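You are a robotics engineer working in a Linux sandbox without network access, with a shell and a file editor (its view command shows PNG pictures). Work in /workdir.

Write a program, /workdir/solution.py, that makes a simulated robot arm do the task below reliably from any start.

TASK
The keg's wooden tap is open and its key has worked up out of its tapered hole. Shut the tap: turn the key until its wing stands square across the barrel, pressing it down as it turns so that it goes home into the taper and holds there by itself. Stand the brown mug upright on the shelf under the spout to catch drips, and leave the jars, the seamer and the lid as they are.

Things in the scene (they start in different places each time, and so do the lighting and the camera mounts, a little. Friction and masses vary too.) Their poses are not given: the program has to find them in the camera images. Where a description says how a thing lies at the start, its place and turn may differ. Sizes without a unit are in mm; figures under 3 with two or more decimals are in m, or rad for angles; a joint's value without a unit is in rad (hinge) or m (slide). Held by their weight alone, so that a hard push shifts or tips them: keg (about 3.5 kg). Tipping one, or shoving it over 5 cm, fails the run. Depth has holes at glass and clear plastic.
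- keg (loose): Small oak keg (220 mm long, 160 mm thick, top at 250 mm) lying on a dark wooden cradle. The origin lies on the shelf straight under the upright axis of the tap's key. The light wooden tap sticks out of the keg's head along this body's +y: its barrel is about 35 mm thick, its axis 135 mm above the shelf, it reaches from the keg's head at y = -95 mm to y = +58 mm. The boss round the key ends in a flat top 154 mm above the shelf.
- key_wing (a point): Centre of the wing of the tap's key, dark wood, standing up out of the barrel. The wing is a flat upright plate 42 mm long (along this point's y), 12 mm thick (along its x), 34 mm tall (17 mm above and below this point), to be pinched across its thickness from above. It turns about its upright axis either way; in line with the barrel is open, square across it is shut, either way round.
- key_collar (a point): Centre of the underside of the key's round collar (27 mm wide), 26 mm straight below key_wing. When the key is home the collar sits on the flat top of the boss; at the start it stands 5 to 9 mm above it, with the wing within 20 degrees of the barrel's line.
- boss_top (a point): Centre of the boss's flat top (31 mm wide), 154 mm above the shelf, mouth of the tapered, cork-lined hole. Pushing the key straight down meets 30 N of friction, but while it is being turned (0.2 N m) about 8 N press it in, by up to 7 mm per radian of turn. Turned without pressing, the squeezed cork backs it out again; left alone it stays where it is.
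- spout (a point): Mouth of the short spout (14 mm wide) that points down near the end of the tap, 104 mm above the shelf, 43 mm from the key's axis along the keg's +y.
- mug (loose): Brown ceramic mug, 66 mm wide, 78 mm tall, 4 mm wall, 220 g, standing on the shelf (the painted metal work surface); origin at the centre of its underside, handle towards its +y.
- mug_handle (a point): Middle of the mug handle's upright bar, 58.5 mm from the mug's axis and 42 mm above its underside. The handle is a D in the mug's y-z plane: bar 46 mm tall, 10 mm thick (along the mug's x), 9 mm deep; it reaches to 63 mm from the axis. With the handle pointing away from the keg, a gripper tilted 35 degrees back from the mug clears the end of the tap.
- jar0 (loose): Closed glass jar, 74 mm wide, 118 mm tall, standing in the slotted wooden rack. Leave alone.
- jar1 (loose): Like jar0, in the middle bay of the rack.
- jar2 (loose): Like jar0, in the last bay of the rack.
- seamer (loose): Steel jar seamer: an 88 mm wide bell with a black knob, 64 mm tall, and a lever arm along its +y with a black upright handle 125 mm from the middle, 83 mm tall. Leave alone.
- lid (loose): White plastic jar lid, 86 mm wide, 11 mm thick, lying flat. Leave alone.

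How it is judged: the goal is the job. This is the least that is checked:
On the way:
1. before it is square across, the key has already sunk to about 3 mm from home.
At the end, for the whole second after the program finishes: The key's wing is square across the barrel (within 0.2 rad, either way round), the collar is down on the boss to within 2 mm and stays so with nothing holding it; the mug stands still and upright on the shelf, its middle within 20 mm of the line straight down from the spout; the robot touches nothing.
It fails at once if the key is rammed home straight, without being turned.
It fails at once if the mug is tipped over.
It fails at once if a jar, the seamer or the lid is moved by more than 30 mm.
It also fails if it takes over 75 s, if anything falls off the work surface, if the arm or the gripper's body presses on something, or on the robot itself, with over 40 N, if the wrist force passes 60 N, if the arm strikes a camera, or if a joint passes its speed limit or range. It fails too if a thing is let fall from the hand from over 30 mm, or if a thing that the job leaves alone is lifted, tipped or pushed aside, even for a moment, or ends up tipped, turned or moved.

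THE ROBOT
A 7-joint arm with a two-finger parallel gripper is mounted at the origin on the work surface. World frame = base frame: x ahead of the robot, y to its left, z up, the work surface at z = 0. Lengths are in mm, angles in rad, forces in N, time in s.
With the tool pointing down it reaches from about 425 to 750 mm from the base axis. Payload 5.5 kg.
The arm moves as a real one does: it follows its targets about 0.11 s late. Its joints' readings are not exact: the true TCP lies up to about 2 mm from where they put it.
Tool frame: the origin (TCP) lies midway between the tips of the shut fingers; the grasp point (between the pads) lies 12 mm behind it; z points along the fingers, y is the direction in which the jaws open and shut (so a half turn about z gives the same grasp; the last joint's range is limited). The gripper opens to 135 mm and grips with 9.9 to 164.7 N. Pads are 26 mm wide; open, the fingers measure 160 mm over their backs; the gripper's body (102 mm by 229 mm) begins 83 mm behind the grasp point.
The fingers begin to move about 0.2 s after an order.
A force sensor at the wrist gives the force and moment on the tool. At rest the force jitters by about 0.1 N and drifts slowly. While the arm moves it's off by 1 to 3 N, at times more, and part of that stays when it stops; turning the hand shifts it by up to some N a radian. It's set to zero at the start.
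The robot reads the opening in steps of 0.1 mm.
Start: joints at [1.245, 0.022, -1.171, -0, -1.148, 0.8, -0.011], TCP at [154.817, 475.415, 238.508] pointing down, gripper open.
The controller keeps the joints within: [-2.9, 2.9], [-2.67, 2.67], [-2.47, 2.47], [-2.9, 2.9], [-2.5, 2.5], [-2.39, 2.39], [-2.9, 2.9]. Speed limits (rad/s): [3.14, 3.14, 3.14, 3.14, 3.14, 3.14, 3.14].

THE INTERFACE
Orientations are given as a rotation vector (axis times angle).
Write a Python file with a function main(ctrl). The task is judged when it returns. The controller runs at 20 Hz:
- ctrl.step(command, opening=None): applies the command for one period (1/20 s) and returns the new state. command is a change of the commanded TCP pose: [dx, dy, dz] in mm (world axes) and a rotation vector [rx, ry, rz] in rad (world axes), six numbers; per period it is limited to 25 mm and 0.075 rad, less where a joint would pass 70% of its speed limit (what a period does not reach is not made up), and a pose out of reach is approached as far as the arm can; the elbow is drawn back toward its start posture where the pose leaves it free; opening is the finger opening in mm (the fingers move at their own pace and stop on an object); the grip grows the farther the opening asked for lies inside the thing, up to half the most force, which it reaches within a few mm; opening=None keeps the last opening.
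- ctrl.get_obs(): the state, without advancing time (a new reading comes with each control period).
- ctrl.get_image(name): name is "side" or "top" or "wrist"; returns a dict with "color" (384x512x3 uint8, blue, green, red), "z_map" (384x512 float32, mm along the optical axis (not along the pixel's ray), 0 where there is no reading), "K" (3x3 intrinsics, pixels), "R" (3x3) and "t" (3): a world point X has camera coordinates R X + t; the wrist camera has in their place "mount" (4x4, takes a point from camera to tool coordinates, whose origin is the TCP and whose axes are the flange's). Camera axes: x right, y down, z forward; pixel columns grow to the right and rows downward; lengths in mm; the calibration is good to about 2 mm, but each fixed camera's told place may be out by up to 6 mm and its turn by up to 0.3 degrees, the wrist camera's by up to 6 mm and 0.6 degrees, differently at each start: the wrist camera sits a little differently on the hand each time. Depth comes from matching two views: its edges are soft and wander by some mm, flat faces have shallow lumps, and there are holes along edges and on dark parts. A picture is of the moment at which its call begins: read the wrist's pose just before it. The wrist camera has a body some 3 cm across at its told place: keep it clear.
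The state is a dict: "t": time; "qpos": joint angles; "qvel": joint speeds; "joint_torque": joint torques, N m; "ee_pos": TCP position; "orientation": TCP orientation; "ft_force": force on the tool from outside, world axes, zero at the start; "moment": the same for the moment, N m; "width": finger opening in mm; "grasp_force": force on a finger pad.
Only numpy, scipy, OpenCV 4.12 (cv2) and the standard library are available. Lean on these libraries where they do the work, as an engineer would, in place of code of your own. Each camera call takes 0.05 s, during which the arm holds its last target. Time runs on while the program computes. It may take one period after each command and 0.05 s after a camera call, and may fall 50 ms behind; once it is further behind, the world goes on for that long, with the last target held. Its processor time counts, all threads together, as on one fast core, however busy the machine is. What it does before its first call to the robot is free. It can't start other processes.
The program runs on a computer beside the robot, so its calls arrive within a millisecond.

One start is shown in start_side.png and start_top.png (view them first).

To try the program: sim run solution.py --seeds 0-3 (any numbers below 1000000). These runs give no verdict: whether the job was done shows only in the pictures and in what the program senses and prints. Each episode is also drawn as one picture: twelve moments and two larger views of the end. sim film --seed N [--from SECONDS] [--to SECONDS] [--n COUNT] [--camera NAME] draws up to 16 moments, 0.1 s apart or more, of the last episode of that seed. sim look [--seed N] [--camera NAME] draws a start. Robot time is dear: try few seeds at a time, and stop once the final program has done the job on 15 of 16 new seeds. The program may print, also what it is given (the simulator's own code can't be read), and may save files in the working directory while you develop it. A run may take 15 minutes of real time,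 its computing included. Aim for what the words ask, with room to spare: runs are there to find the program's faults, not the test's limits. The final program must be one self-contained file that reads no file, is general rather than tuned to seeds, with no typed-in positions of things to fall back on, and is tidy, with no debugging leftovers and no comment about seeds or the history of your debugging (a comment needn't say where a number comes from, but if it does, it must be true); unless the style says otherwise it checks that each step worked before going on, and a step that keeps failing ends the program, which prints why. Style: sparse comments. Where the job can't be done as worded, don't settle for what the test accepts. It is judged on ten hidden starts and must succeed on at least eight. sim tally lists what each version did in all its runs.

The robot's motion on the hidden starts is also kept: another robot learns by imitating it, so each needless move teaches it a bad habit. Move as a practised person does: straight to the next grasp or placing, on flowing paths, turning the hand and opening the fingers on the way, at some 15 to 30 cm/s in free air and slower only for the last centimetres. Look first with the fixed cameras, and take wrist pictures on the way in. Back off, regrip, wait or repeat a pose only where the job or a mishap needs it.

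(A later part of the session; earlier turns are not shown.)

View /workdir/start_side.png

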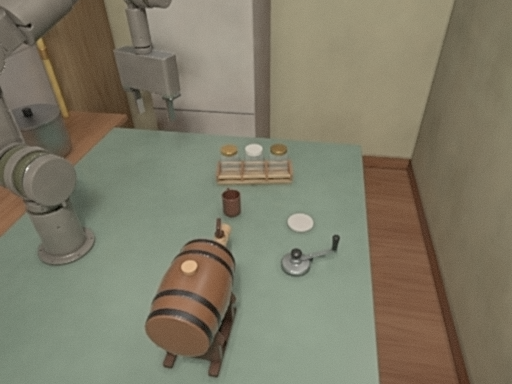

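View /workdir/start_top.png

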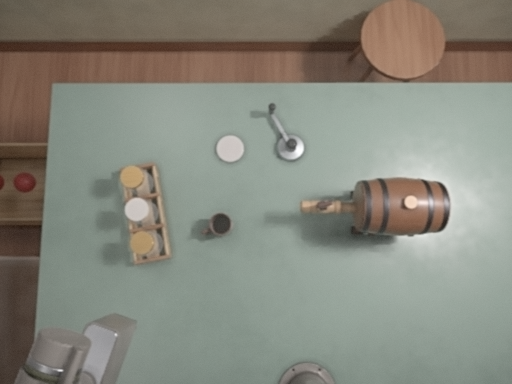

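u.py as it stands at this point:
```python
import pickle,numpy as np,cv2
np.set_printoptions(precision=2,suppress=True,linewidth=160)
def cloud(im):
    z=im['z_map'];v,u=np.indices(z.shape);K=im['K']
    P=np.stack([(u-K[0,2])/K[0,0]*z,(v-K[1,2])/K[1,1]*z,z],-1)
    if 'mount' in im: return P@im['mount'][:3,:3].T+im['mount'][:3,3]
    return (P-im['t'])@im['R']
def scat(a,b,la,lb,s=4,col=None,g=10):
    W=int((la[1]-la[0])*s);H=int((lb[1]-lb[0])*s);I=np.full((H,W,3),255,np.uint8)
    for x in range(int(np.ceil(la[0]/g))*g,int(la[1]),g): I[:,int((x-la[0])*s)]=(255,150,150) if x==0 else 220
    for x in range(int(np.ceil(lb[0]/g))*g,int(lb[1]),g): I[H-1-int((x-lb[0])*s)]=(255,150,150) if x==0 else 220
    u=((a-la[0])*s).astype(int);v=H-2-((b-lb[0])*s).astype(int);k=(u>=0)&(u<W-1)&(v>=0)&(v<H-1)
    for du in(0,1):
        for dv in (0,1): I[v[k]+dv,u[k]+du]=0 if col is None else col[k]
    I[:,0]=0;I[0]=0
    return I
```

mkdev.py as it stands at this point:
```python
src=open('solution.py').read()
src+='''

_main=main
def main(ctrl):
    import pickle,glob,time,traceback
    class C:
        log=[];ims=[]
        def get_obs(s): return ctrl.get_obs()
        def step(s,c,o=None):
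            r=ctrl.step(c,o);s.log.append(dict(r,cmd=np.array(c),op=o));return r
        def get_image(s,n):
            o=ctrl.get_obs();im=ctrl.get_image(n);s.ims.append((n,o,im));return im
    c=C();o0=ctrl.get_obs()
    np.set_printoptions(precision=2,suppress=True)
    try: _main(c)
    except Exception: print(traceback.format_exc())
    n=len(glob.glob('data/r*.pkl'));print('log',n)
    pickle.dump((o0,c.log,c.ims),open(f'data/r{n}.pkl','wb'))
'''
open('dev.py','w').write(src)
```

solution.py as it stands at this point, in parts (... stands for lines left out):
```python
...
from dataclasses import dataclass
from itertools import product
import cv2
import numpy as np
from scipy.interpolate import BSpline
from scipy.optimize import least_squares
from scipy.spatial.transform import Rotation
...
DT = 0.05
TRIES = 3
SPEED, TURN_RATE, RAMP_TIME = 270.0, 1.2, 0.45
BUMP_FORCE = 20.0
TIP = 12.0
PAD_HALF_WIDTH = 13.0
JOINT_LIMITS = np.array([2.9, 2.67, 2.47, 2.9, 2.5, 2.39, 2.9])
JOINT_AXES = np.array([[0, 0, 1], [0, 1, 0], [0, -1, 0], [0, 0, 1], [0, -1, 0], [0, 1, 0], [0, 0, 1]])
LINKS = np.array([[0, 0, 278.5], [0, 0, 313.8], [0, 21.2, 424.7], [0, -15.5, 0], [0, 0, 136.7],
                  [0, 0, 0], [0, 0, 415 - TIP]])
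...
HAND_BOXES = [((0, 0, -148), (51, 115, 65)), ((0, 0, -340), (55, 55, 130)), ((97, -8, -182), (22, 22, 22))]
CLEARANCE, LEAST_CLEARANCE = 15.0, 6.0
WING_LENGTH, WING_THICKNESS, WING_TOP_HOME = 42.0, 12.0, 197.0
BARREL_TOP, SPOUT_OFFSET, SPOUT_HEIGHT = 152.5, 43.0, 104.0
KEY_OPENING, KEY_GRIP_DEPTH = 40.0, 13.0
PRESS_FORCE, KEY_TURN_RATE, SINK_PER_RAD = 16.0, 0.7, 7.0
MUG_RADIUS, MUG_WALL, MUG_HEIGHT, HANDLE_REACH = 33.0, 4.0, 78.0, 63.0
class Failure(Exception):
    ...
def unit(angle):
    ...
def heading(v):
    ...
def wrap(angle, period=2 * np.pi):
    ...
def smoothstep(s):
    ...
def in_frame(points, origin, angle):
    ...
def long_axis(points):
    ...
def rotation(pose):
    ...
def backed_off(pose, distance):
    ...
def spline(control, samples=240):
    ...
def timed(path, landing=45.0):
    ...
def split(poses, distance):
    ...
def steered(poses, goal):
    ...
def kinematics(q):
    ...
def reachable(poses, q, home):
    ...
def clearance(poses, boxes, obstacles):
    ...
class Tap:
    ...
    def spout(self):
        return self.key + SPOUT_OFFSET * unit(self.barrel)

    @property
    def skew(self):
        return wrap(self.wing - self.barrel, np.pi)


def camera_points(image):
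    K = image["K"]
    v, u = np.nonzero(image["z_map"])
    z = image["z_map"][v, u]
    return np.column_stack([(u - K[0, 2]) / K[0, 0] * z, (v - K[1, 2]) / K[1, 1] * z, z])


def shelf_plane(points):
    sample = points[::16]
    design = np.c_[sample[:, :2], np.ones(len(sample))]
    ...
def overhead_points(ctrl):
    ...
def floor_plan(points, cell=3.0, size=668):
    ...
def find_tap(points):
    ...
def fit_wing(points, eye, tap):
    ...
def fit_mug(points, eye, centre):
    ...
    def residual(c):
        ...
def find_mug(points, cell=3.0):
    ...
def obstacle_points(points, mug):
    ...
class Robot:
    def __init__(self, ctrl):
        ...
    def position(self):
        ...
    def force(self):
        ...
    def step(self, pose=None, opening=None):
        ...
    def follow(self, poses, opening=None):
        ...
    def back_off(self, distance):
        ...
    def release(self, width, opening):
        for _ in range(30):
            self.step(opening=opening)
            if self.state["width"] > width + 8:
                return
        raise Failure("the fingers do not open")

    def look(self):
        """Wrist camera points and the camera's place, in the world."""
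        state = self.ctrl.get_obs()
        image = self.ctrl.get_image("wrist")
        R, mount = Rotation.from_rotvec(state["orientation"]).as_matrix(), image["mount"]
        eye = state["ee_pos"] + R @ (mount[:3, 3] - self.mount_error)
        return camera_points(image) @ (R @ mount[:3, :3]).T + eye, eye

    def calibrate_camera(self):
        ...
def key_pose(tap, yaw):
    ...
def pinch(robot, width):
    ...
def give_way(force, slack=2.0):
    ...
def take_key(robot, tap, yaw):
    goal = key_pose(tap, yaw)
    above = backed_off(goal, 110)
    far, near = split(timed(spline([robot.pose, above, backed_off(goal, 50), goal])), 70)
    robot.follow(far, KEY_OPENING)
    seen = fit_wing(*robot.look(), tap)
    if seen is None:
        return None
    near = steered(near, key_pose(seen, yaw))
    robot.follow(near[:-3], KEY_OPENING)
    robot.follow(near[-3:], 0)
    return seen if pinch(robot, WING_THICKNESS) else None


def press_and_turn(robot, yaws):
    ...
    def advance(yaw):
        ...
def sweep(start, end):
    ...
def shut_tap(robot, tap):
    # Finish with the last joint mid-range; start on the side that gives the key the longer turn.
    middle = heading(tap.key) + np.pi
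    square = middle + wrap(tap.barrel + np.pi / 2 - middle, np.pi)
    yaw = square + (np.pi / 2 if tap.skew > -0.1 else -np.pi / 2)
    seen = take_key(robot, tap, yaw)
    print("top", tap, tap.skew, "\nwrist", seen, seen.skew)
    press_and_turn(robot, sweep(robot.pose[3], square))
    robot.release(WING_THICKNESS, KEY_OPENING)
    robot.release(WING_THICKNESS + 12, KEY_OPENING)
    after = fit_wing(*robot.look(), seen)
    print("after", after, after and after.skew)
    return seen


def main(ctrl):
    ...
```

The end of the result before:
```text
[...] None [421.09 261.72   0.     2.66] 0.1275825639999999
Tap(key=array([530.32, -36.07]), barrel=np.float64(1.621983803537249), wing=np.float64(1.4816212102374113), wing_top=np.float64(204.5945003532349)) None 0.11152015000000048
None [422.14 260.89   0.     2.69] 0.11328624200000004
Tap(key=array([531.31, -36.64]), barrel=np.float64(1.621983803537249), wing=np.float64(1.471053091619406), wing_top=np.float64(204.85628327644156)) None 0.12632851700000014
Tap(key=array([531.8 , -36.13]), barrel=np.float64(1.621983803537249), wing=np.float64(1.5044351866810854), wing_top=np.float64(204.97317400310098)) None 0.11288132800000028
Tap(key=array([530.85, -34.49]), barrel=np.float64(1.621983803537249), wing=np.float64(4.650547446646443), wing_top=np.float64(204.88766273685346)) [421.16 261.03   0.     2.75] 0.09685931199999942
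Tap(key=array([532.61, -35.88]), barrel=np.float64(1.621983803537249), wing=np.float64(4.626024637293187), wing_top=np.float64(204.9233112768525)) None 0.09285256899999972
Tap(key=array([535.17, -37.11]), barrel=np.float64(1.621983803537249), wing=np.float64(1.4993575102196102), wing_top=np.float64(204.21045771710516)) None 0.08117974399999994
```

```bash
cd /workdir; python3 - <<'E'
s=open('solution.py').read()
s=s.replace('''def camera_points(image):
    K = image["K"]
    v, u = np.nonzero(image["z_map"])
    z = image["z_map"][v, u]
''','''def camera_points(image, around=None, radius=None):
    """Depth pixels as camera-frame points, optionally only those about a given point."""
    K, depth = image["K"], image["z_map"]
    (u0, v0), (u1, v1) = (0, 0), depth.shape[::-1]
    if around is not None:
        pixel, reach = (K @ around)[:2] / around[2], 1.2 * K[0, 0] * radius / around[2]
        (u0, v0), (u1, v1) = np.maximum([pixel - reach, pixel + reach], 0).astype(int)
    v, u = np.nonzero(depth[v0:v1, u0:u1])
    v, u = v + v0, u + u0
    z = depth[v, u]
''')
s=s.replace('''    def look(self):''','''    def look(self, around=None, radius=None):''')
s=s.replace('''        return camera_points(image) @ (R @ mount[:3, :3]).T + eye, eye''','''        R = R @ mount[:3, :3]
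        around = None if around is None else (around - eye) @ R
        return camera_points(image, around, radius) @ R.T + eye, eye

    def see_wing(self, tap):
        return fit_wing(*self.look(np.r_[tap.key, tap.wing_top], 45), tap)

    def see_mug(self, mug):
        return fit_mug(*self.look(np.r_[mug[:2], MUG_HEIGHT / 2], 80), mug[:2])''')
s=s.replace("fit_wing(*robot.look(), tap)","robot.see_wing(tap)").replace("fit_wing(*robot.look(), seen)","robot.see_wing(seen)")
open('solution.py','w').write(s)
E
cat > lg.py <<'E'
from u import *
import sys
from scipy.spatial.transform import Rotation as Ro
o,log,ims=pickle.load(open(f'data/r{sys.argv[1]}.pkl','rb'));a,b=float(sys.argv[2]),float(sys.argv[3]);st=int(sys.argv[4]) if len(sys.argv)>4 else 1
p=o['ee_pos'].copy()
for i,l in enumerate(log):
    p=p+l['cmd'][:3]
    if a<=l['t']<=b and i%st==0:
        R=Ro.from_rotvec(l['orientation']);x=R.apply([1,0,0])
        print(f"{l['t']:.2f}",l['ee_pos'],p-l['ee_pos'],f"{np.degrees(np.arctan2(x[1],x[0]))%360:.1f}",l['ft_force'].round(1),l['moment'],f"{l['width']:.1f} {l['grasp_force']:.0f}",l['op'])
E
python3 mkdev.py; sim run dev.py --seeds 3; python3 lg.py 0 0 20
```

```text
seed 3: ran (8.85 s)
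  peaks (forces smoothed over 0.04 s; joint_speed as a share of its limit): {'wrist_N': 14.09, 'joint_speed': 0.25}
  printed:
    [-0.04 -0.68 -2.25] [424.13 259.24   0.     2.67]
    top Tap(key=array([532.28, -41.13]), barrel=np.float64(1.619547726068543), wing=np.float64(1.551368511236662), wing_top=204.0) -0.06817921483188094 
    wrist Tap(key=array([532.49, -35.37]), barrel=np.float64(1.619547726068543), wing=np.float64(4.629342497634699), wing_top=np.float64(204.86231044617966)) -0.13179788202363696
    after None None
    log 0
seed 3 drawn, picture: /workdir/pics/film_10_3.png
1 run
0.15 [154.67 475.1  237.97] [ 2.34 -3.17  0.31] 252.0 [ 0.  -0.1 -0.1] [ 0.    0.01 -0.  ] 135.2 0 40.0
0.20 [155.15 474.91 238.21] [ 4.18 -6.16  0.38] 252.0 [-1.3 -0.2 -0.4] [-0.03  0.15 -0.01] 135.2 0 40.0
0.25 [156.88 473.52 239.28] [ 5.29 -8.64 -0.3 ] 252.2 [-1.   1.9 -0.1] [ 0.17  0.04 -0.01] 135.2 0 40.0
0.30 [159.03 469.9  239.91] [  7.17 -10.54  -0.4 ] 252.3 [-1.1  1.1 -0.8] [0.09 0.07 0.01] 135.2 0 40.0
0.35 [162.21 465.43 240.27] [  8.89 -12.76  -0.1 ] 252.4 [-0.9  0.6 -1.2] [0.09 0.07 0.  ] 130.8 0 40.0
0.40 [166.4  459.78 240.69] [ 10.41 -14.93   0.24] 252.6 [-0.8  0.7 -0.7] [ 0.07  0.05 -0.01] 122.6 0 40.0
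0.45 [171.42 452.96 241.31] [ 11.97 -17.1    0.48] 252.8 [-1.1  0.5 -0.8] [0.08 0.07 0.  ] 113.3 0 40.0
0.50 [177.28 445.06 242.11] [ 13.53 -19.35   0.66] 253.1 [-1.4 -0.6 -0.1] [0.08 0.06 0.01] 103.4 0 40.0
0.55 [183.97 436.06 243.03] [ 14.67 -21.06   0.77] 253.4 [-0.2  0.8  0.3] [0.07 0.03 0.01] 93.4 0 40.0
0.60 [191.32 426.13 244.03] [ 15.18 -21.87   0.79] 253.7 [-0.7  1.  -0. ] [ 0.04  0.01 -0.  ] 83.3 0 40.0
0.65 [199.01 415.67 245.09] [ 15.34 -22.14   0.73] 254.0 [ 0.   0.2 -0.1] [ 0.01  0.01 -0.  ] 73.3 0 40.0
0.70 [206.85 405.   246.16] [ 15.36 -22.21   0.67] 254.3 [ 0.2  0.4 -0.2] [ 0.   -0.01 -0.01] 63.2 0 40.0
0.75 [214.75 394.28 247.21] [ 15.31 -22.23   0.61] 254.7 [-0.2  0.2 -0.3] [-0. -0.  0.] 53.0 0 40.0
0.80 [222.65 383.53 248.23] [ 15.26 -22.22   0.57] 255.0 [-0.3  0.3 -1.5] [ 0.   -0.01  0.  ] 44.8 0 40.0
0.85 [230.54 372.77 249.24] [ 15.22 -22.19   0.53] 255.4 [-0.2  1.6 -1.2] [ 0.    0.01 -0.01] 41.6 0 40.0
0.90 [238.43 362.01 250.25] [ 15.19 -22.17   0.49] 255.7 [ 0.1  1.  -1.1] [0. 0. 0.] 40.6 0 40.0
0.95 [246.32 351.25 251.22] [ 15.16 -22.15   0.47] 256.1 [ 0.   0.2 -0.7] [-0.   -0.01 -0.  ] 40.1 0 40.0
1.00 [254.21 340.49 252.2 ] [ 15.13 -22.14   0.44] 256.4 [-0.3  0.3 -0.8] [ 0.   -0.01 -0.01] 40.0 0 40.0
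1.05 [262.1  329.73 253.17] [ 15.09 -22.11   0.4 ] 256.8 [-0.3  0.5 -1.7] [-0.01 -0.    0.  ] 40.0 0 40.0
1.10 [269.97 318.96 254.12] [ 15.08 -22.09   0.37] 257.1 [ 0.2  0.2 -0.9] [-0. -0.  0.] 40.0 0 40.0
1.15 [277.85 308.2  255.06] [ 15.06 -22.07   0.34] 257.5 [-0.6  0.2 -0.8] [ 0. -0. -0.] 40.0 0 40.0
1.20 [285.72 297.43 255.99] [ 15.04 -22.05   0.3 ] 257.8 [-0.6 -0.4 -1. ] [-0.03  0.01 -0.  ] 40.0 0 40.0
1.25 [293.67 286.74 256.9 ] [ 14.96 -22.1    0.27] 258.2 [-0.8 -0.3 -0.1] [-0.  0. -0.] 40.0 0 40.0
1.30 [301.71 276.12 257.81] [ 14.78 -22.23   0.24] 258.5 [-0.3 -0.3 -0.5] [-0.  0. -0.] 40.0 0 40.0
1.35 [309.86 265.57 258.68] [ 14.49 -22.42   0.22] 258.9 [-0.4 -0.6  1. ] [ 0.   -0.01 -0.01] 40.0 0 40.0
1.40 [317.94 254.94 259.24] [ 14.27 -22.53   0.5 ] 259.2 [-0.  -0.4 -0.4] [ 0.01 -0.01  0.  ] 40.0 0 40.0
1.45 [325.9  244.2  259.37] [ 14.17 -22.55   1.18] 259.6 [ 0.7 -0.3  0.2] [ 0.   -0.01 -0.01] 40.0 0 40.0
1.50 [333.72 233.37 259.37] [ 14.21 -22.46   1.99] 259.9 [-0.6  0.2 -1. ] [ 0.02 -0.05 -0.01] 40.0 0 40.0
1.55 [341.26 222.35 259.5 ] [ 14.54 -22.2    2.64] 260.3 [-0.2 -1.2 -2. ] [-0.03  0.03 -0.01] 40.0 0 40.0
1.60 [349.08 211.54 260.77] [ 14.57 -22.13   2.14] 260.6 [-0.7 -0.9  0.5] [-0.02 -0.   -0.01] 40.0 0 40.0
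1.65 [356.73 200.64 262.19] [ 14.79 -21.99   1.46] 261.0 [-0.9  0.3  0.3] [ 0.02 -0.02 -0.  ] 40.0 0 40.0
1.70 [363.43 189.28 263.07] [ 15.96 -21.38   1.29] 261.3 [-0.7 -0.4  0.7] [-0.05  0.11 -0.  ] 40.0 0 40.0
1.75 [370.71 178.29 263.84] [ 16.54 -21.14   1.22] 261.7 [-0.1 -0.8  0.4] [-0.03  0.05 -0.01] 40.0 0 40.0
1.80 [378.61 167.6  264.64] [ 16.51 -21.21   1.09] 262.0 [-0.1 -0.5 -0.5] [-0.01  0.01 -0.01] 40.0 0 40.0
1.85 [386.56 156.93 265.4 ] [ 16.42 -21.29   0.96] 262.4 [-0.3 -1.1 -0.2] [-0.    0.01 -0.  ] 40.0 0 40.0
1.90 [394.41 146.2  266.11] [ 16.44 -21.32   0.86] 262.7 [-0.4 -0.7 -1.4] [ 0.    0.01 -0.01] 40.0 0 40.0
1.95 [402.23 135.47 266.78] [ 16.49 -21.34   0.75] 263.1 [ 0.2 -1.6 -0.3] [-0.01  0.02  0.01] 40.0 0 40.0
2.00 [410.07 124.74 267.42] [ 16.52 -21.37   0.64] 263.4 [-0.8  0.2  0.3] [-0.01  0.   -0.  ] 40.0 0 40.0
2.05 [417.91 114.   268.02] [ 16.55 -21.4    0.52] 263.8 [-1.4  0.1 -0.6] [-0.01  0.02 -0.  ] 40.0 0 40.0
2.10 [425.77 103.28 268.59] [ 16.57 -21.44   0.39] 264.1 [-1.6 -0.3 -0.2] [-0.    0.03 -0.01] 40.0 0 40.0
2.15 [433.6   92.55 269.11] [ 16.6  -21.47   0.25] 264.5 [-1.   0.1  0.3] [-0.01  0.02 -0.01] 40.0 0 40.0
2.20 [441.46  81.82 269.58] [ 16.62 -21.51   0.09] 264.9 [-0.6  0.7 -0.7] [0.01 0.02 0.  ] 40.0 0 40.0
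2.25 [449.32  71.09 270.01] [ 16.64 -21.54  -0.1 ] 265.2 [ 0.   0.1 -0. ] [-0.    0.01 -0.  ] 40.0 0 40.0
2.30 [457.17  60.36 270.36] [ 16.66 -21.58  -0.3 ] 265.6 [ 0.5 -0.3 -0.4] [-0.01  0.01 -0.  ] 40.0 0 40.0
2.35 [465.04  49.63 270.66] [ 16.66 -21.62  -0.56] 265.9 [ 0.   0.9 -0.5] [ 0.01  0.01 -0.01] 40.0 0 40.0
2.40 [472.9   38.89 270.85] [ 16.68 -21.65  -0.84] 266.3 [-0.5 -0.6  1. ] [-0.    0.02 -0.01] 40.0 0 40.0
2.45 [480.78  28.16 270.95] [ 16.68 -21.68  -1.2 ] 266.6 [-0.9 -0.3 -0.2] [ 0.02  0.02 -0.  ] 40.0 0 40.0
2.50 [488.65  17.42 270.89] [ 16.68 -21.71  -1.64] 267.0 [-0.6 -0.6 -0.4] [0.   0.01 0.  ] 40.0 0 40.0
2.55 [496.51   6.69 270.66] [ 16.67 -21.72  -2.26] 267.3 [-1.3 -0.3  0.2] [0.   0.01 0.  ] 40.0 0 40.0
2.60 [504.39  -4.04 270.17] [ 16.62 -21.69  -3.23] 267.7 [-0.2  0.3 -1. ] [0. 0. 0.] 40.0 0 40.0
2.65 [512.26 -14.74 269.26] [ 16.44 -21.49  -5.19] 268.0 [ 0.2  0.4 -1.2] [-0.03  0.01 -0.02] 40.0 0 40.0
2.70 [520.   -25.22 267.39] [ 12.28 -15.91 -13.36] 268.4 [ 1.  -1.3  0.6] [-0.17 -0.1  -0.02] 40.0 0 40.0
2.80 [527.59 -38.18 258.58] [  4.7   -2.53 -17.82] 268.7 [ 0.5 -2.4 -1.1] [-0.2  -0.08 -0.01] 40.0 0 40.0
2.85 [528.7  -39.92 253.83] [  3.63   0.26 -25.62] 268.7 [-0.9 -1.1  4.8] [-0.11  0.12 -0.01] 40.0 0 40.0
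2.90 [530.07 -40.14 243.31] [  2.31   1.86 -25.7 ] 268.6 [-0.4  0.7 -0. ] [ 0.06 -0.08  0.03] 40.0 0 40.0
2.95 [530.41 -40.17 230.55] [  2.03   3.27 -21.6 ] 267.9 [-0.5 -0.1 -1.8] [ 0.01 -0.06  0.01] 40.0 0 40.0
3.00 [530.03 -40.09 219.05] [  2.44   4.26 -17.21] 267.0 [-1.  -0.7 -2.6] [-0.08  0.01 -0.01] 40.0 0 40.0
3.05 [529.75 -39.53 209.82] [  2.73   4.16 -13.89] 266.2 [-0.9 -0.4 -1.6] [ 0.01 -0.01  0.01] 40.0 0 40.0
3.10 [529.7  -38.95 202.41] [  2.78   3.58 -11.37] 265.6 [-1.5 -0.2 -1.5] [ 0.02 -0.01 -0.02] 40.0 0 40.0
3.15 [529.86 -38.58 196.37] [ 2.63  3.21 -9.36] 265.3 [-1.   0.3 -1.1] [-0.    0.01  0.01] 40.0 0 40.0
3.20 [530.4  -38.25 191.47] [ 2.09  2.89 -7.75] 265.2 [-0.3 -0.  -1.1] [-0.   -0.01 -0.01] 40.0 0 0
3.25 [530.98 -37.9  187.51] [ 1.5   2.53 -6.34] 265.2 [-0.2 -0.5 -1.3] [-0.   -0.03  0.  ] 40.0 0 0
3.30 [531.4  -37.53 184.35] [ 1.09  2.16 -4.49] 265.1 [-0.2 -0.2 -1.2] [-0.   -0.02 -0.  ] 40.0 0 0
3.35 [531.64 -37.15 182.07] [ 0.85  1.78 -2.21] 265.2 [-0.6 -0.1 -1.5] [-0.   -0.01 -0.01] 40.0 0 0.0
3.40 [531.81 -36.82 180.9 ] [ 0.68  1.46 -1.04] 265.2 [-0.7 -0.2 -1.3] [ 0.   -0.   -0.01] 35.6 0 0.0
3.45 [531.96 -36.53 180.56] [ 0.52  1.16 -0.69] 265.2 [-0.8 -0.2 -0.7] [ 0.02 -0.   -0.  ] 27.5 0 0.0
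3.50 [532.14 -36.29 180.54] [ 0.35  0.92 -0.68] 265.2 [-0.5 -0.2 -0.6] [-0.   -0.02  0.  ] 18.1 0 0.0
3.55 [532.25 -36.12 180.6 ] [ 0.23  0.76 -0.74] 265.2 [-1.4 -1.2 -0.5] [-0.35  0.18  0.09] 11.4 82 0.0
3.60 [532.24 -36.07 180.59] [ 0.24  0.71 -0.73] 265.2 [-1.1 -2.5 -0.7] [-0.67  0.1   0.06] 11.1 82 0.0
3.65 [532.26 -36.03 180.59] [ 0.23  0.67 -0.73] 265.2 [-1.1 -3.3 -0.4] [-0.83  0.15  0.07] 11.1 82 0.0
3.70 [532.26 -36.02 180.58] [ 0.22  0.65 -0.96] 265.2 [-1.4 -3.6 -0. ] [-0.93  0.18  0.06] 11.1 82 None
3.75 [532.27 -36.   180.55] [ 0.22  0.63 -1.16] 265.2 [-1.5 -3.7  1.7] [-1.01  0.21  0.07] 11.1 82 None
3.80 [532.26 -35.98 180.51] [ 0.22  0.61 -1.34] 265.2 [-1.4 -4.1  3.9] [-1.11  0.24  0.07] 11.1 82 None
3.85 [532.36 -35.96 180.46] [ 0.13  0.59 -1.46] 265.2 [-3.8 -4.3  6.9] [-1.09  0.77  0.07] 11.1 82 None
3.90 [532.53 -35.93 180.44] [-0.05  0.56 -1.57] 265.2 [-3.2 -3.5  8.4] [-0.96  0.72  0.06] 11.1 82 None
3.95 [532.56 -35.91 180.42] [-0.07  0.54 -1.65] 265.2 [-3.2 -3.7  9.2] [-1.01  0.75  0.07] 11.1 82 None
4.00 [532.55 -35.9  180.39] [-0.06  0.53 -1.73] 265.2 [-3.5 -3.6 10.1] [-1.    0.77  0.06] 11.1 82 None
4.05 [532.57 -35.89 180.38] [-0.08  0.52 -1.8 ] 265.2 [-3.7 -3.6 10.9] [-0.99  0.8   0.05] 11.1 82 None
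4.10 [532.57 -35.89 180.37] [-0.08  0.52 -1.86] 265.2 [-3.8 -3.5 11.5] [-0.97  0.83  0.08] 11.1 82 None
4.15 [532.57 -35.88 180.35] [-0.08  0.51 -1.9 ] 265.0 [-3.6 -3.7 11.8] [-0.96  0.86  0.13] 11.1 82 None
4.20 [532.65 -35.87 180.35] [-0.16  0.51 -1.96] 264.5 [-2.5 -3.4 11.6] [-0.92  0.7   0.16] 11.1 82 None
4.25 [532.74 -35.86 180.26] [-0.25  0.49 -1.93] 263.7 [-2.7 -3.3 10.9] [-0.89  0.65  0.17] 11.1 82 None
4.30 [532.74 -35.85 180.15] [-0.25  0.48 -1.89] 262.5 [-2.4 -3.6 10.2] [-0.94  0.6   0.17] 11.1 82 None
4.35 [532.74 -35.85 180.  ] [-0.25  0.49 -1.82] 260.9 [-2.7 -4.3  8.3] [-1.    0.55  0.17] 11.1 82 None
4.40 [532.72 -35.85 179.81] [-0.23  0.49 -1.74] 259.2 [-2.  -4.2  7.6] [-1.04  0.47  0.18] 11.1 82 None
4.45 [532.71 -35.85 179.61] [-0.22  0.48 -1.66] 257.3 [-2.1 -4.1  6.8] [-1.06  0.4   0.2 ] 11.1 82 None
4.50 [532.7  -35.86 179.4 ] [-0.21  0.49 -1.58] 255.4 [-1.7 -4.1  5.3] [-1.06  0.34  0.18] 11.1 82 None
4.55 [532.67 -35.85 179.17] [-0.19  0.48 -1.51] 253.4 [-1.1 -3.8  4.5] [-1.07  0.26  0.2 ] 11.1 82 None
4.60 [532.67 -35.85 178.95] [-0.19  0.49 -1.46] 251.5 [-0.7 -4.1  4.1] [-1.07  0.21  0.2 ] 11.1 82 None
4.65 [532.66 -35.85 178.72] [-0.18  0.48 -1.4 ] 249.5 [-0.7 -3.8  3.4] [-1.07  0.18  0.21] 11.1 82 None
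4.70 [532.65 -35.85 178.48] [-0.16  0.49 -1.34] 247.6 [-0.4 -4.1  3.5] [-1.07  0.12  0.21] 11.1 82 None
4.75 [532.68 -35.84 178.26] [-0.19  0.47 -1.31] 245.6 [-0.7 -4.2  2.4] [-1.05  0.33  0.21] 11.1 82 None
4.80 [532.67 -35.85 178.02] [-0.18  0.48 -1.27] 243.6 [-0.7 -4.   1.8] [-1.04  0.21  0.22] 11.1 82 None
4.85 [532.63 -35.84 177.82] [-0.14  0.48 -1.27] 241.7 [-0.1 -3.7  1.9] [-1.06  0.03  0.21] 11.1 82 None
4.90 [532.69 -35.85 177.61] [-0.21  0.48 -1.27] 239.7 [-1.9 -3.9  2.5] [-1.    0.44  0.21] 11.1 82 None
4.95 [532.69 -35.85 177.36] [-0.21  0.48 -1.21] 237.7 [-2.1 -4.2  3.2] [-0.99  0.39  0.21] 11.1 82 None
5.00 [532.68 -35.85 177.12] [-0.2   0.48 -1.16] 235.8 [-1.3 -4.5  2.7] [-0.98  0.36  0.21] 11.1 82 None
5.05 [532.68 -35.85 176.88] [-0.19  0.48 -1.12] 233.8 [-0.5 -4.6  2.8] [-0.98  0.33  0.22] 11.1 82 None
5.10 [532.68 -35.85 176.65] [-0.19  0.48 -1.08] 231.8 [-0.6 -4.9  3. ] [-0.98  0.29  0.22] 11.1 82 None
5.15 [532.67 -35.85 176.41] [-0.18  0.48 -1.03] 229.9 [-0.5 -4.4  2.7] [-0.95  0.26  0.22] 11.1 82 None
5.20 [532.66 -35.84 176.18] [-0.17  0.48 -0.99] 227.9 [-0.7 -4.4  2.3] [-0.95  0.24  0.22] 11.1 82 None
5.25 [532.65 -35.85 175.94] [-0.17  0.48 -0.95] 226.0 [-0.2 -4.8  2.6] [-0.94  0.2   0.23] 11.1 82 None
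5.30 [532.65 -35.84 175.71] [-0.17  0.47 -0.91] 224.0 [ 0.1 -4.4  2.2] [-0.94  0.17  0.23] 11.1 82 None
5.35 [532.64 -35.84 175.48] [-0.16  0.47 -0.89] 222.0 [ 0.4 -4.4  2.5] [-0.91  0.13  0.23] 11.1 82 None
5.40 [532.65 -35.84 175.25] [-0.17  0.47 -0.86] 220.1 [ 0.2 -4.4  2.8] [-0.91  0.11  0.23] 11.1 82 None
5.45 [532.64 -35.83 175.02] [-0.15  0.47 -0.82] 218.1 [ 0.7 -4.6  3. ] [-0.89  0.08  0.24] 11.1 82 None
5.50 [532.64 -35.84 174.8 ] [-0.15  0.47 -0.79] 216.1 [ 0.2 -4.8  2.1] [-0.89  0.05  0.23] 11.1 82 None
5.55 [532.63 -35.83 174.58] [-0.14  0.47 -0.77] 214.2 [ 1.  -4.7  2.1] [-0.87  0.03  0.22] 11.1 82 None
5.60 [532.67 -35.84 174.37] [-0.18  0.48 -0.76] 212.2 [-0.3 -4.5  2.4] [-0.83  0.28  0.22] 11.1 82 None
5.65 [532.65 -35.84 174.16] [-0.16  0.47 -0.75] 210.2 [ 0.7 -4.3  2.7] [-0.84  0.09  0.23] 11.1 82 None
5.70 [532.63 -35.83 173.96] [-0.14  0.46 -0.75] 208.3 [ 0.7 -4.   2.9] [-0.83 -0.07  0.23] 11.1 82 None
5.75 [532.68 -35.83 173.81] [-0.19  0.46 -0.79] 206.3 [-0.8 -4.3  2.3] [-0.8   0.42  0.24] 11.1 82 None
5.80 [532.69 -35.74 173.81] [-0.21  0.37 -0.98] 204.4 [-0.8 -7.   2. ] [-1.43  0.39  0.23] 11.1 82 None
5.85 [532.77 -35.68 173.74] [-0.28  0.3  -1.12] 202.4 [-0.7 -7.   2.1] [-1.42  0.3   0.23] 11.1 82 None
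5.90 [532.82 -35.64 173.6 ] [-0.34  0.25 -1.19] 200.4 [-1.2 -6.7  2.2] [-1.46  0.26  0.23] 11.1 82 None
5.95 [532.83 -35.62 173.43] [-0.34  0.22 -1.21] 198.5 [-0.  -7.5  2.4] [-1.54  0.26  0.21] 11.1 82 None
6.00 [532.82 -35.62 173.24] [-0.33  0.21 -1.23] 196.5 [-1.  -7.4  2.2] [-1.56  0.23  0.22] 11.1 82 None
6.05 [532.82 -35.6  173.05] [-0.33  0.17 -1.24] 194.5 [-0.5 -7.7  3. ] [-1.56  0.21  0.22] 11.1 82 None
6.10 [532.83 -35.61 172.87] [-0.34  0.16 -1.25] 192.6 [-0.2 -8.   5. ] [-1.55  0.26  0.24] 11.1 82 None
6.15 [532.83 -35.61 172.86] [-0.35  0.13 -1.4 ] 190.6 [-0.8 -7.9  6.1] [-1.55  0.33  0.25] 11.1 82 None
6.20 [532.85 -35.61 172.84] [-0.36  0.11 -1.52] 188.7 [-1.  -8.3  7.6] [-1.49  0.39  0.23] 11.1 82 None
6.25 [532.86 -35.6  172.82] [-0.37  0.07 -1.62] 187.0 [-1.3 -7.5  9. ] [-1.44  0.42  0.24] 11.1 82 None
6.30 [532.87 -35.6  172.81] [-0.38  0.05 -1.71] 185.5 [-1.1 -7.5  9.8] [-1.37  0.46  0.25] 11.1 82 None
6.35 [532.87 -35.59 172.79] [-0.38  0.03 -1.78] 184.3 [-1.4 -6.5  9.9] [-1.32  0.49  0.24] 11.1 82 None
6.40 [532.87 -35.59 172.78] [-0.39  0.02 -1.86] 183.6 [-1.2 -6.6 10.6] [-1.27  0.52  0.24] 11.1 82 None
6.45 [532.87 -35.59 172.76] [-0.39  0.02 -1.91] 183.1 [-1.7 -6.8 11.8] [-1.21  0.55  0.26] 11.1 82 None
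6.50 [532.88 -35.6  172.75] [-0.39  0.02 -1.95] 182.9 [-1.7 -6.3 12.3] [-1.16  0.58  0.25] 11.1 82 None
6.55 [532.87 -35.59 172.74] [-0.39  0.01 -1.99] 182.9 [-1.8 -6.2 12.6] [-1.11  0.59  0.26] 11.1 82 None
6.60 [532.89 -35.59 172.74] [-0.4   0.01 -2.  ] 182.8 [-1.8 -6.  13.4] [-1.07  0.59  0.26] 11.1 82 40.0
6.65 [532.88 -35.58 172.73] [-0.39 -0.   -1.99] 182.8 [-1.7 -6.  13.3] [-1.07  0.61  0.26] 11.1 82 40.0
6.70 [532.89 -35.59 172.73] [-0.4   0.01 -1.99] 182.8 [-1.8 -6.  13.5] [-1.07  0.62  0.25] 11.1 82 40.0
6.75 [532.87 -35.58 172.73] [-0.39 -0.   -1.99] 182.8 [-1.7 -5.8 13.3] [-1.06  0.6   0.26] 11.1 82 40.0
6.80 [532.95 -35.43 172.31] [-0.47 -0.15 -1.57] 182.8 [ 0.  -2.3 -0.6] [-0.01  0.04  0.01] 15.5 0 40.0
6.85 [533.06 -35.26 172.03] [-0.57 -0.32 -1.29] 182.8 [ 0.1 -2.  -0.6] [0.   0.01 0.01] 23.7 0 40.0
6.90 [532.98 -35.17 171.89] [-0.49 -0.41 -1.14] 182.8 [ 0.1 -2.1 -0.6] [-0.    0.02  0.02] 32.7 0 40.0
7.00 [532.94 -35.07 171.82] [-0.45 -0.52  0.31] 182.8 [ 0.2 -2.1 -0.2] [-0.01  0.02  0.01] 39.2 0 None
7.05 [532.94 -35.07 171.83] [-0.45 -0.51  3.03] 182.8 [ 0.  -1.9 -0.2] [-0.    0.02  0.01] 39.7 0 None
7.10 [532.93 -35.06 171.83] [-0.45 -0.52  7.27] 182.8 [-0.2 -2.1 -1.3] [-0.03  0.03  0.02] 39.9 0 None
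7.15 [534.11 -35.15 173.56] [-1.63 -0.43 11.27] 182.8 [ 2.  -2.  -3.3] [-0.01 -0.1   0.02] 40.0 0 None
7.20 [534.85 -35.21 178.21] [-2.37 -0.37 13.83] 182.8 [ 0.7 -2.3 -2.1] [-0.02  0.01  0.01] 40.0 0 None
7.25 [535.17 -35.23 185.07] [-2.68 -0.35 15.67] 182.8 [ 0.4 -2.2 -1.8] [-0.01  0.05  0.02] 40.0 0 None
7.30 [535.78 -35.27 193.7 ] [-3.29 -0.31 15.75] 182.8 [ 0.3 -2.2 -1.6] [-0.01  0.04  0.02] 40.0 0 None
7.35 [536.18 -35.31 203.06] [-3.69 -0.27 13.6 ] 182.8 [ 0.2 -2.1 -0.3] [-0.01  0.01  0.03] 40.0 0 None
7.40 [536.43 -35.34 211.8 ] [-3.94 -0.24 10.58] 182.8 [ 0.2 -2.   0. ] [-0.02  0.02  0.02] 40.0 0 None
7.45 [536.52 -35.35 219.11] [-4.03 -0.24  7.52] 182.8 [ 0.1 -1.9  0.6] [-0.    0.04  0.01] 40.0 0 None
7.50 [536.25 -35.32 224.81] [-3.76 -0.26  4.55] 182.8 [ 1.4 -2.3  0.8] [-0.01  0.    0.02] 40.0 0 None
7.55 [535.51 -35.27 228.75] [-3.03 -0.32  2.  ] 182.8 [ 0.7 -2.4  0.1] [-0.    0.03  0.02] 40.0 0 None
```

```bash
cd /workdir; cat > v8.py <<'E'
from u import *
from scipy.spatial.transform import Rotation as Ro
o0,log,ims=pickle.load(open('data/r0.pkl','rb'))
rows=[]
for n,o,im in ims[2:]:
    k=im['z_map']>0;W=Ro.from_rotvec(o['orientation']).apply(cloud(im)[k]-[0,-.68,-2.25])+o['ee_pos'];C=im['color'][k]
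    m=(W[:,2]>100)&(W[:,2]<220)&(abs(W[:,0]-532)<40);W=W[m];C=C[m];t=W[:,2]>180
    rows.append(np.hstack([im['color'][100:380,100:400],scat(W[t,1],W[t,0],(-80,0),(500,570),4,C[t]),scat(W[:,1],W[:,2],(-110,30),(145,215),4,C),scat(W[:,0],W[:,2],(500,570),(145,215),4,C)]))
T=[]
import solution as S
for i in range(8):
    d=pickle.load(open(f'data/s{i}.pkl','rb'));im=d['top']
    class F:
        def get_image(s,n): return im
    tap=S.find_tap(S.overhead_points(F()));p=im['K']@(im['R']@np.r_[tap.key,190]+im['t']);u,v=(p[:2]/p[2]).astype(int)
    T.append(cv2.resize(im['color'][v-14:v+14,u-22:u+22],(355,226),interpolation=cv2.INTER_NEAREST))
rows+= [np.hstack(T[:4]),np.hstack(T[4:])]
cv2.imwrite('pics/d.png',np.vstack(rows))
E
python3 v8.py
```

View /workdir/pics/d.png

```text
Traceback (most recent call last):
  File "/workdir/v8.py", line 18, in <module>
    cv2.imwrite('pics/d.png',np.vstack(rows))
                             ~~~~~~~~~^^^^^^
ValueError: all the input array dimensions except for the concatenation axis must match exactly, but along dimension 1, the array at index 0 has size 1460 and the array at index 2 has size 1420
```

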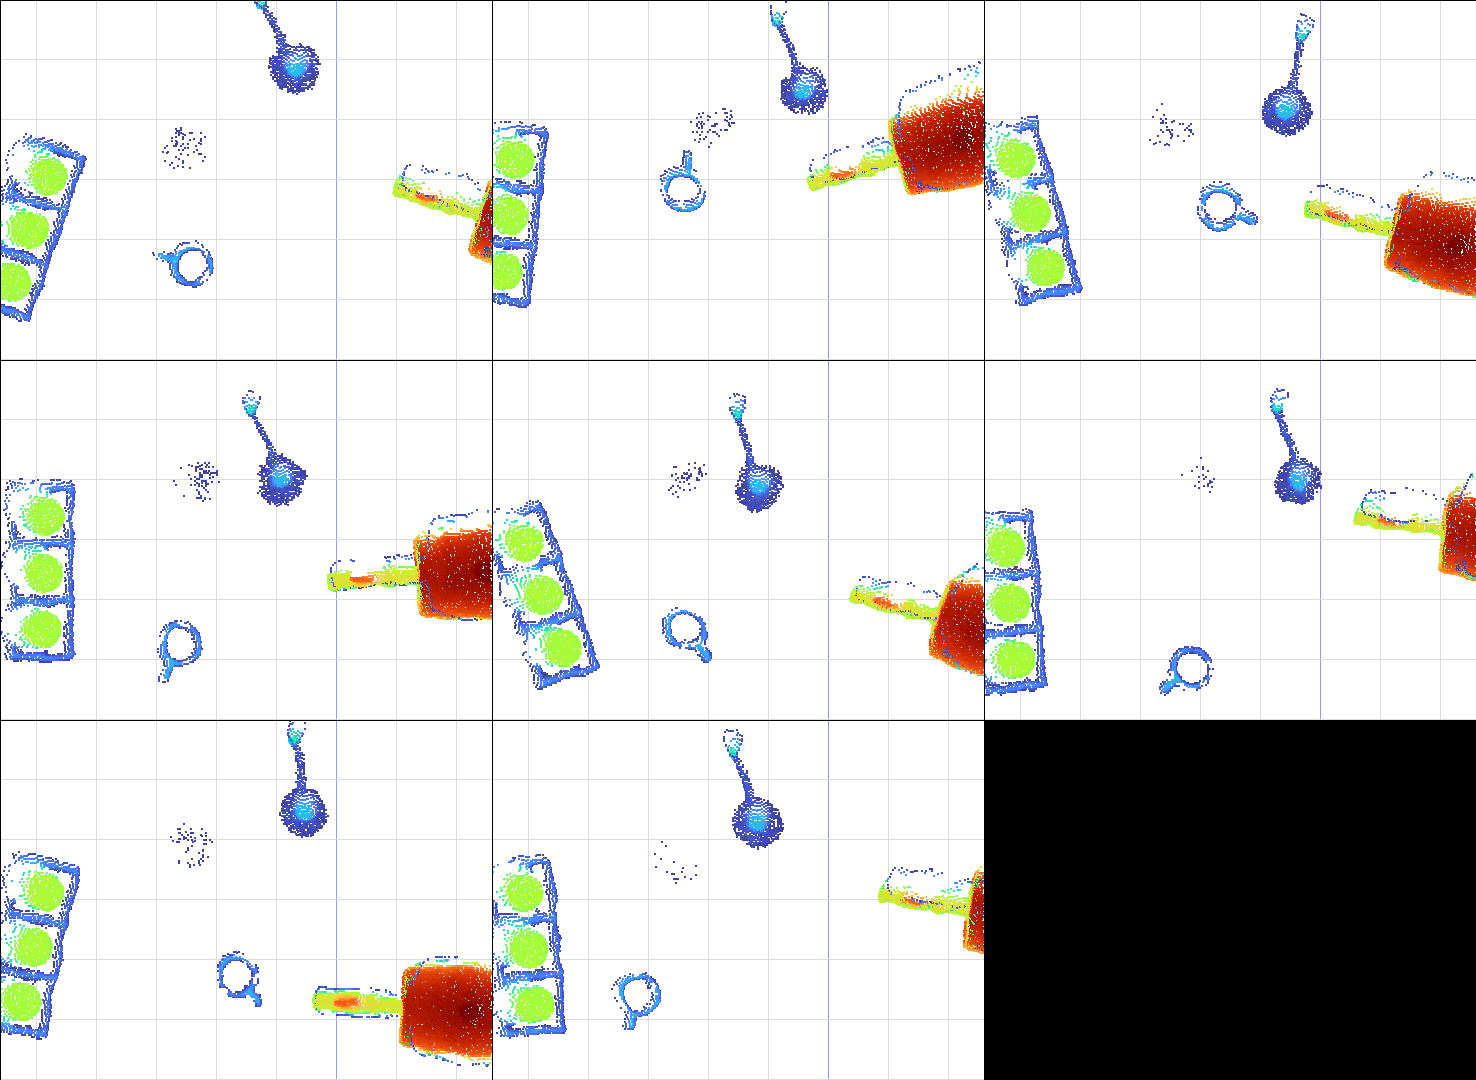

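```bash
cd /workdir; sed -i 's/(355,226)/(365,232)/' v8.py; python3 v8.py
```

View /workdir/pics/d.png

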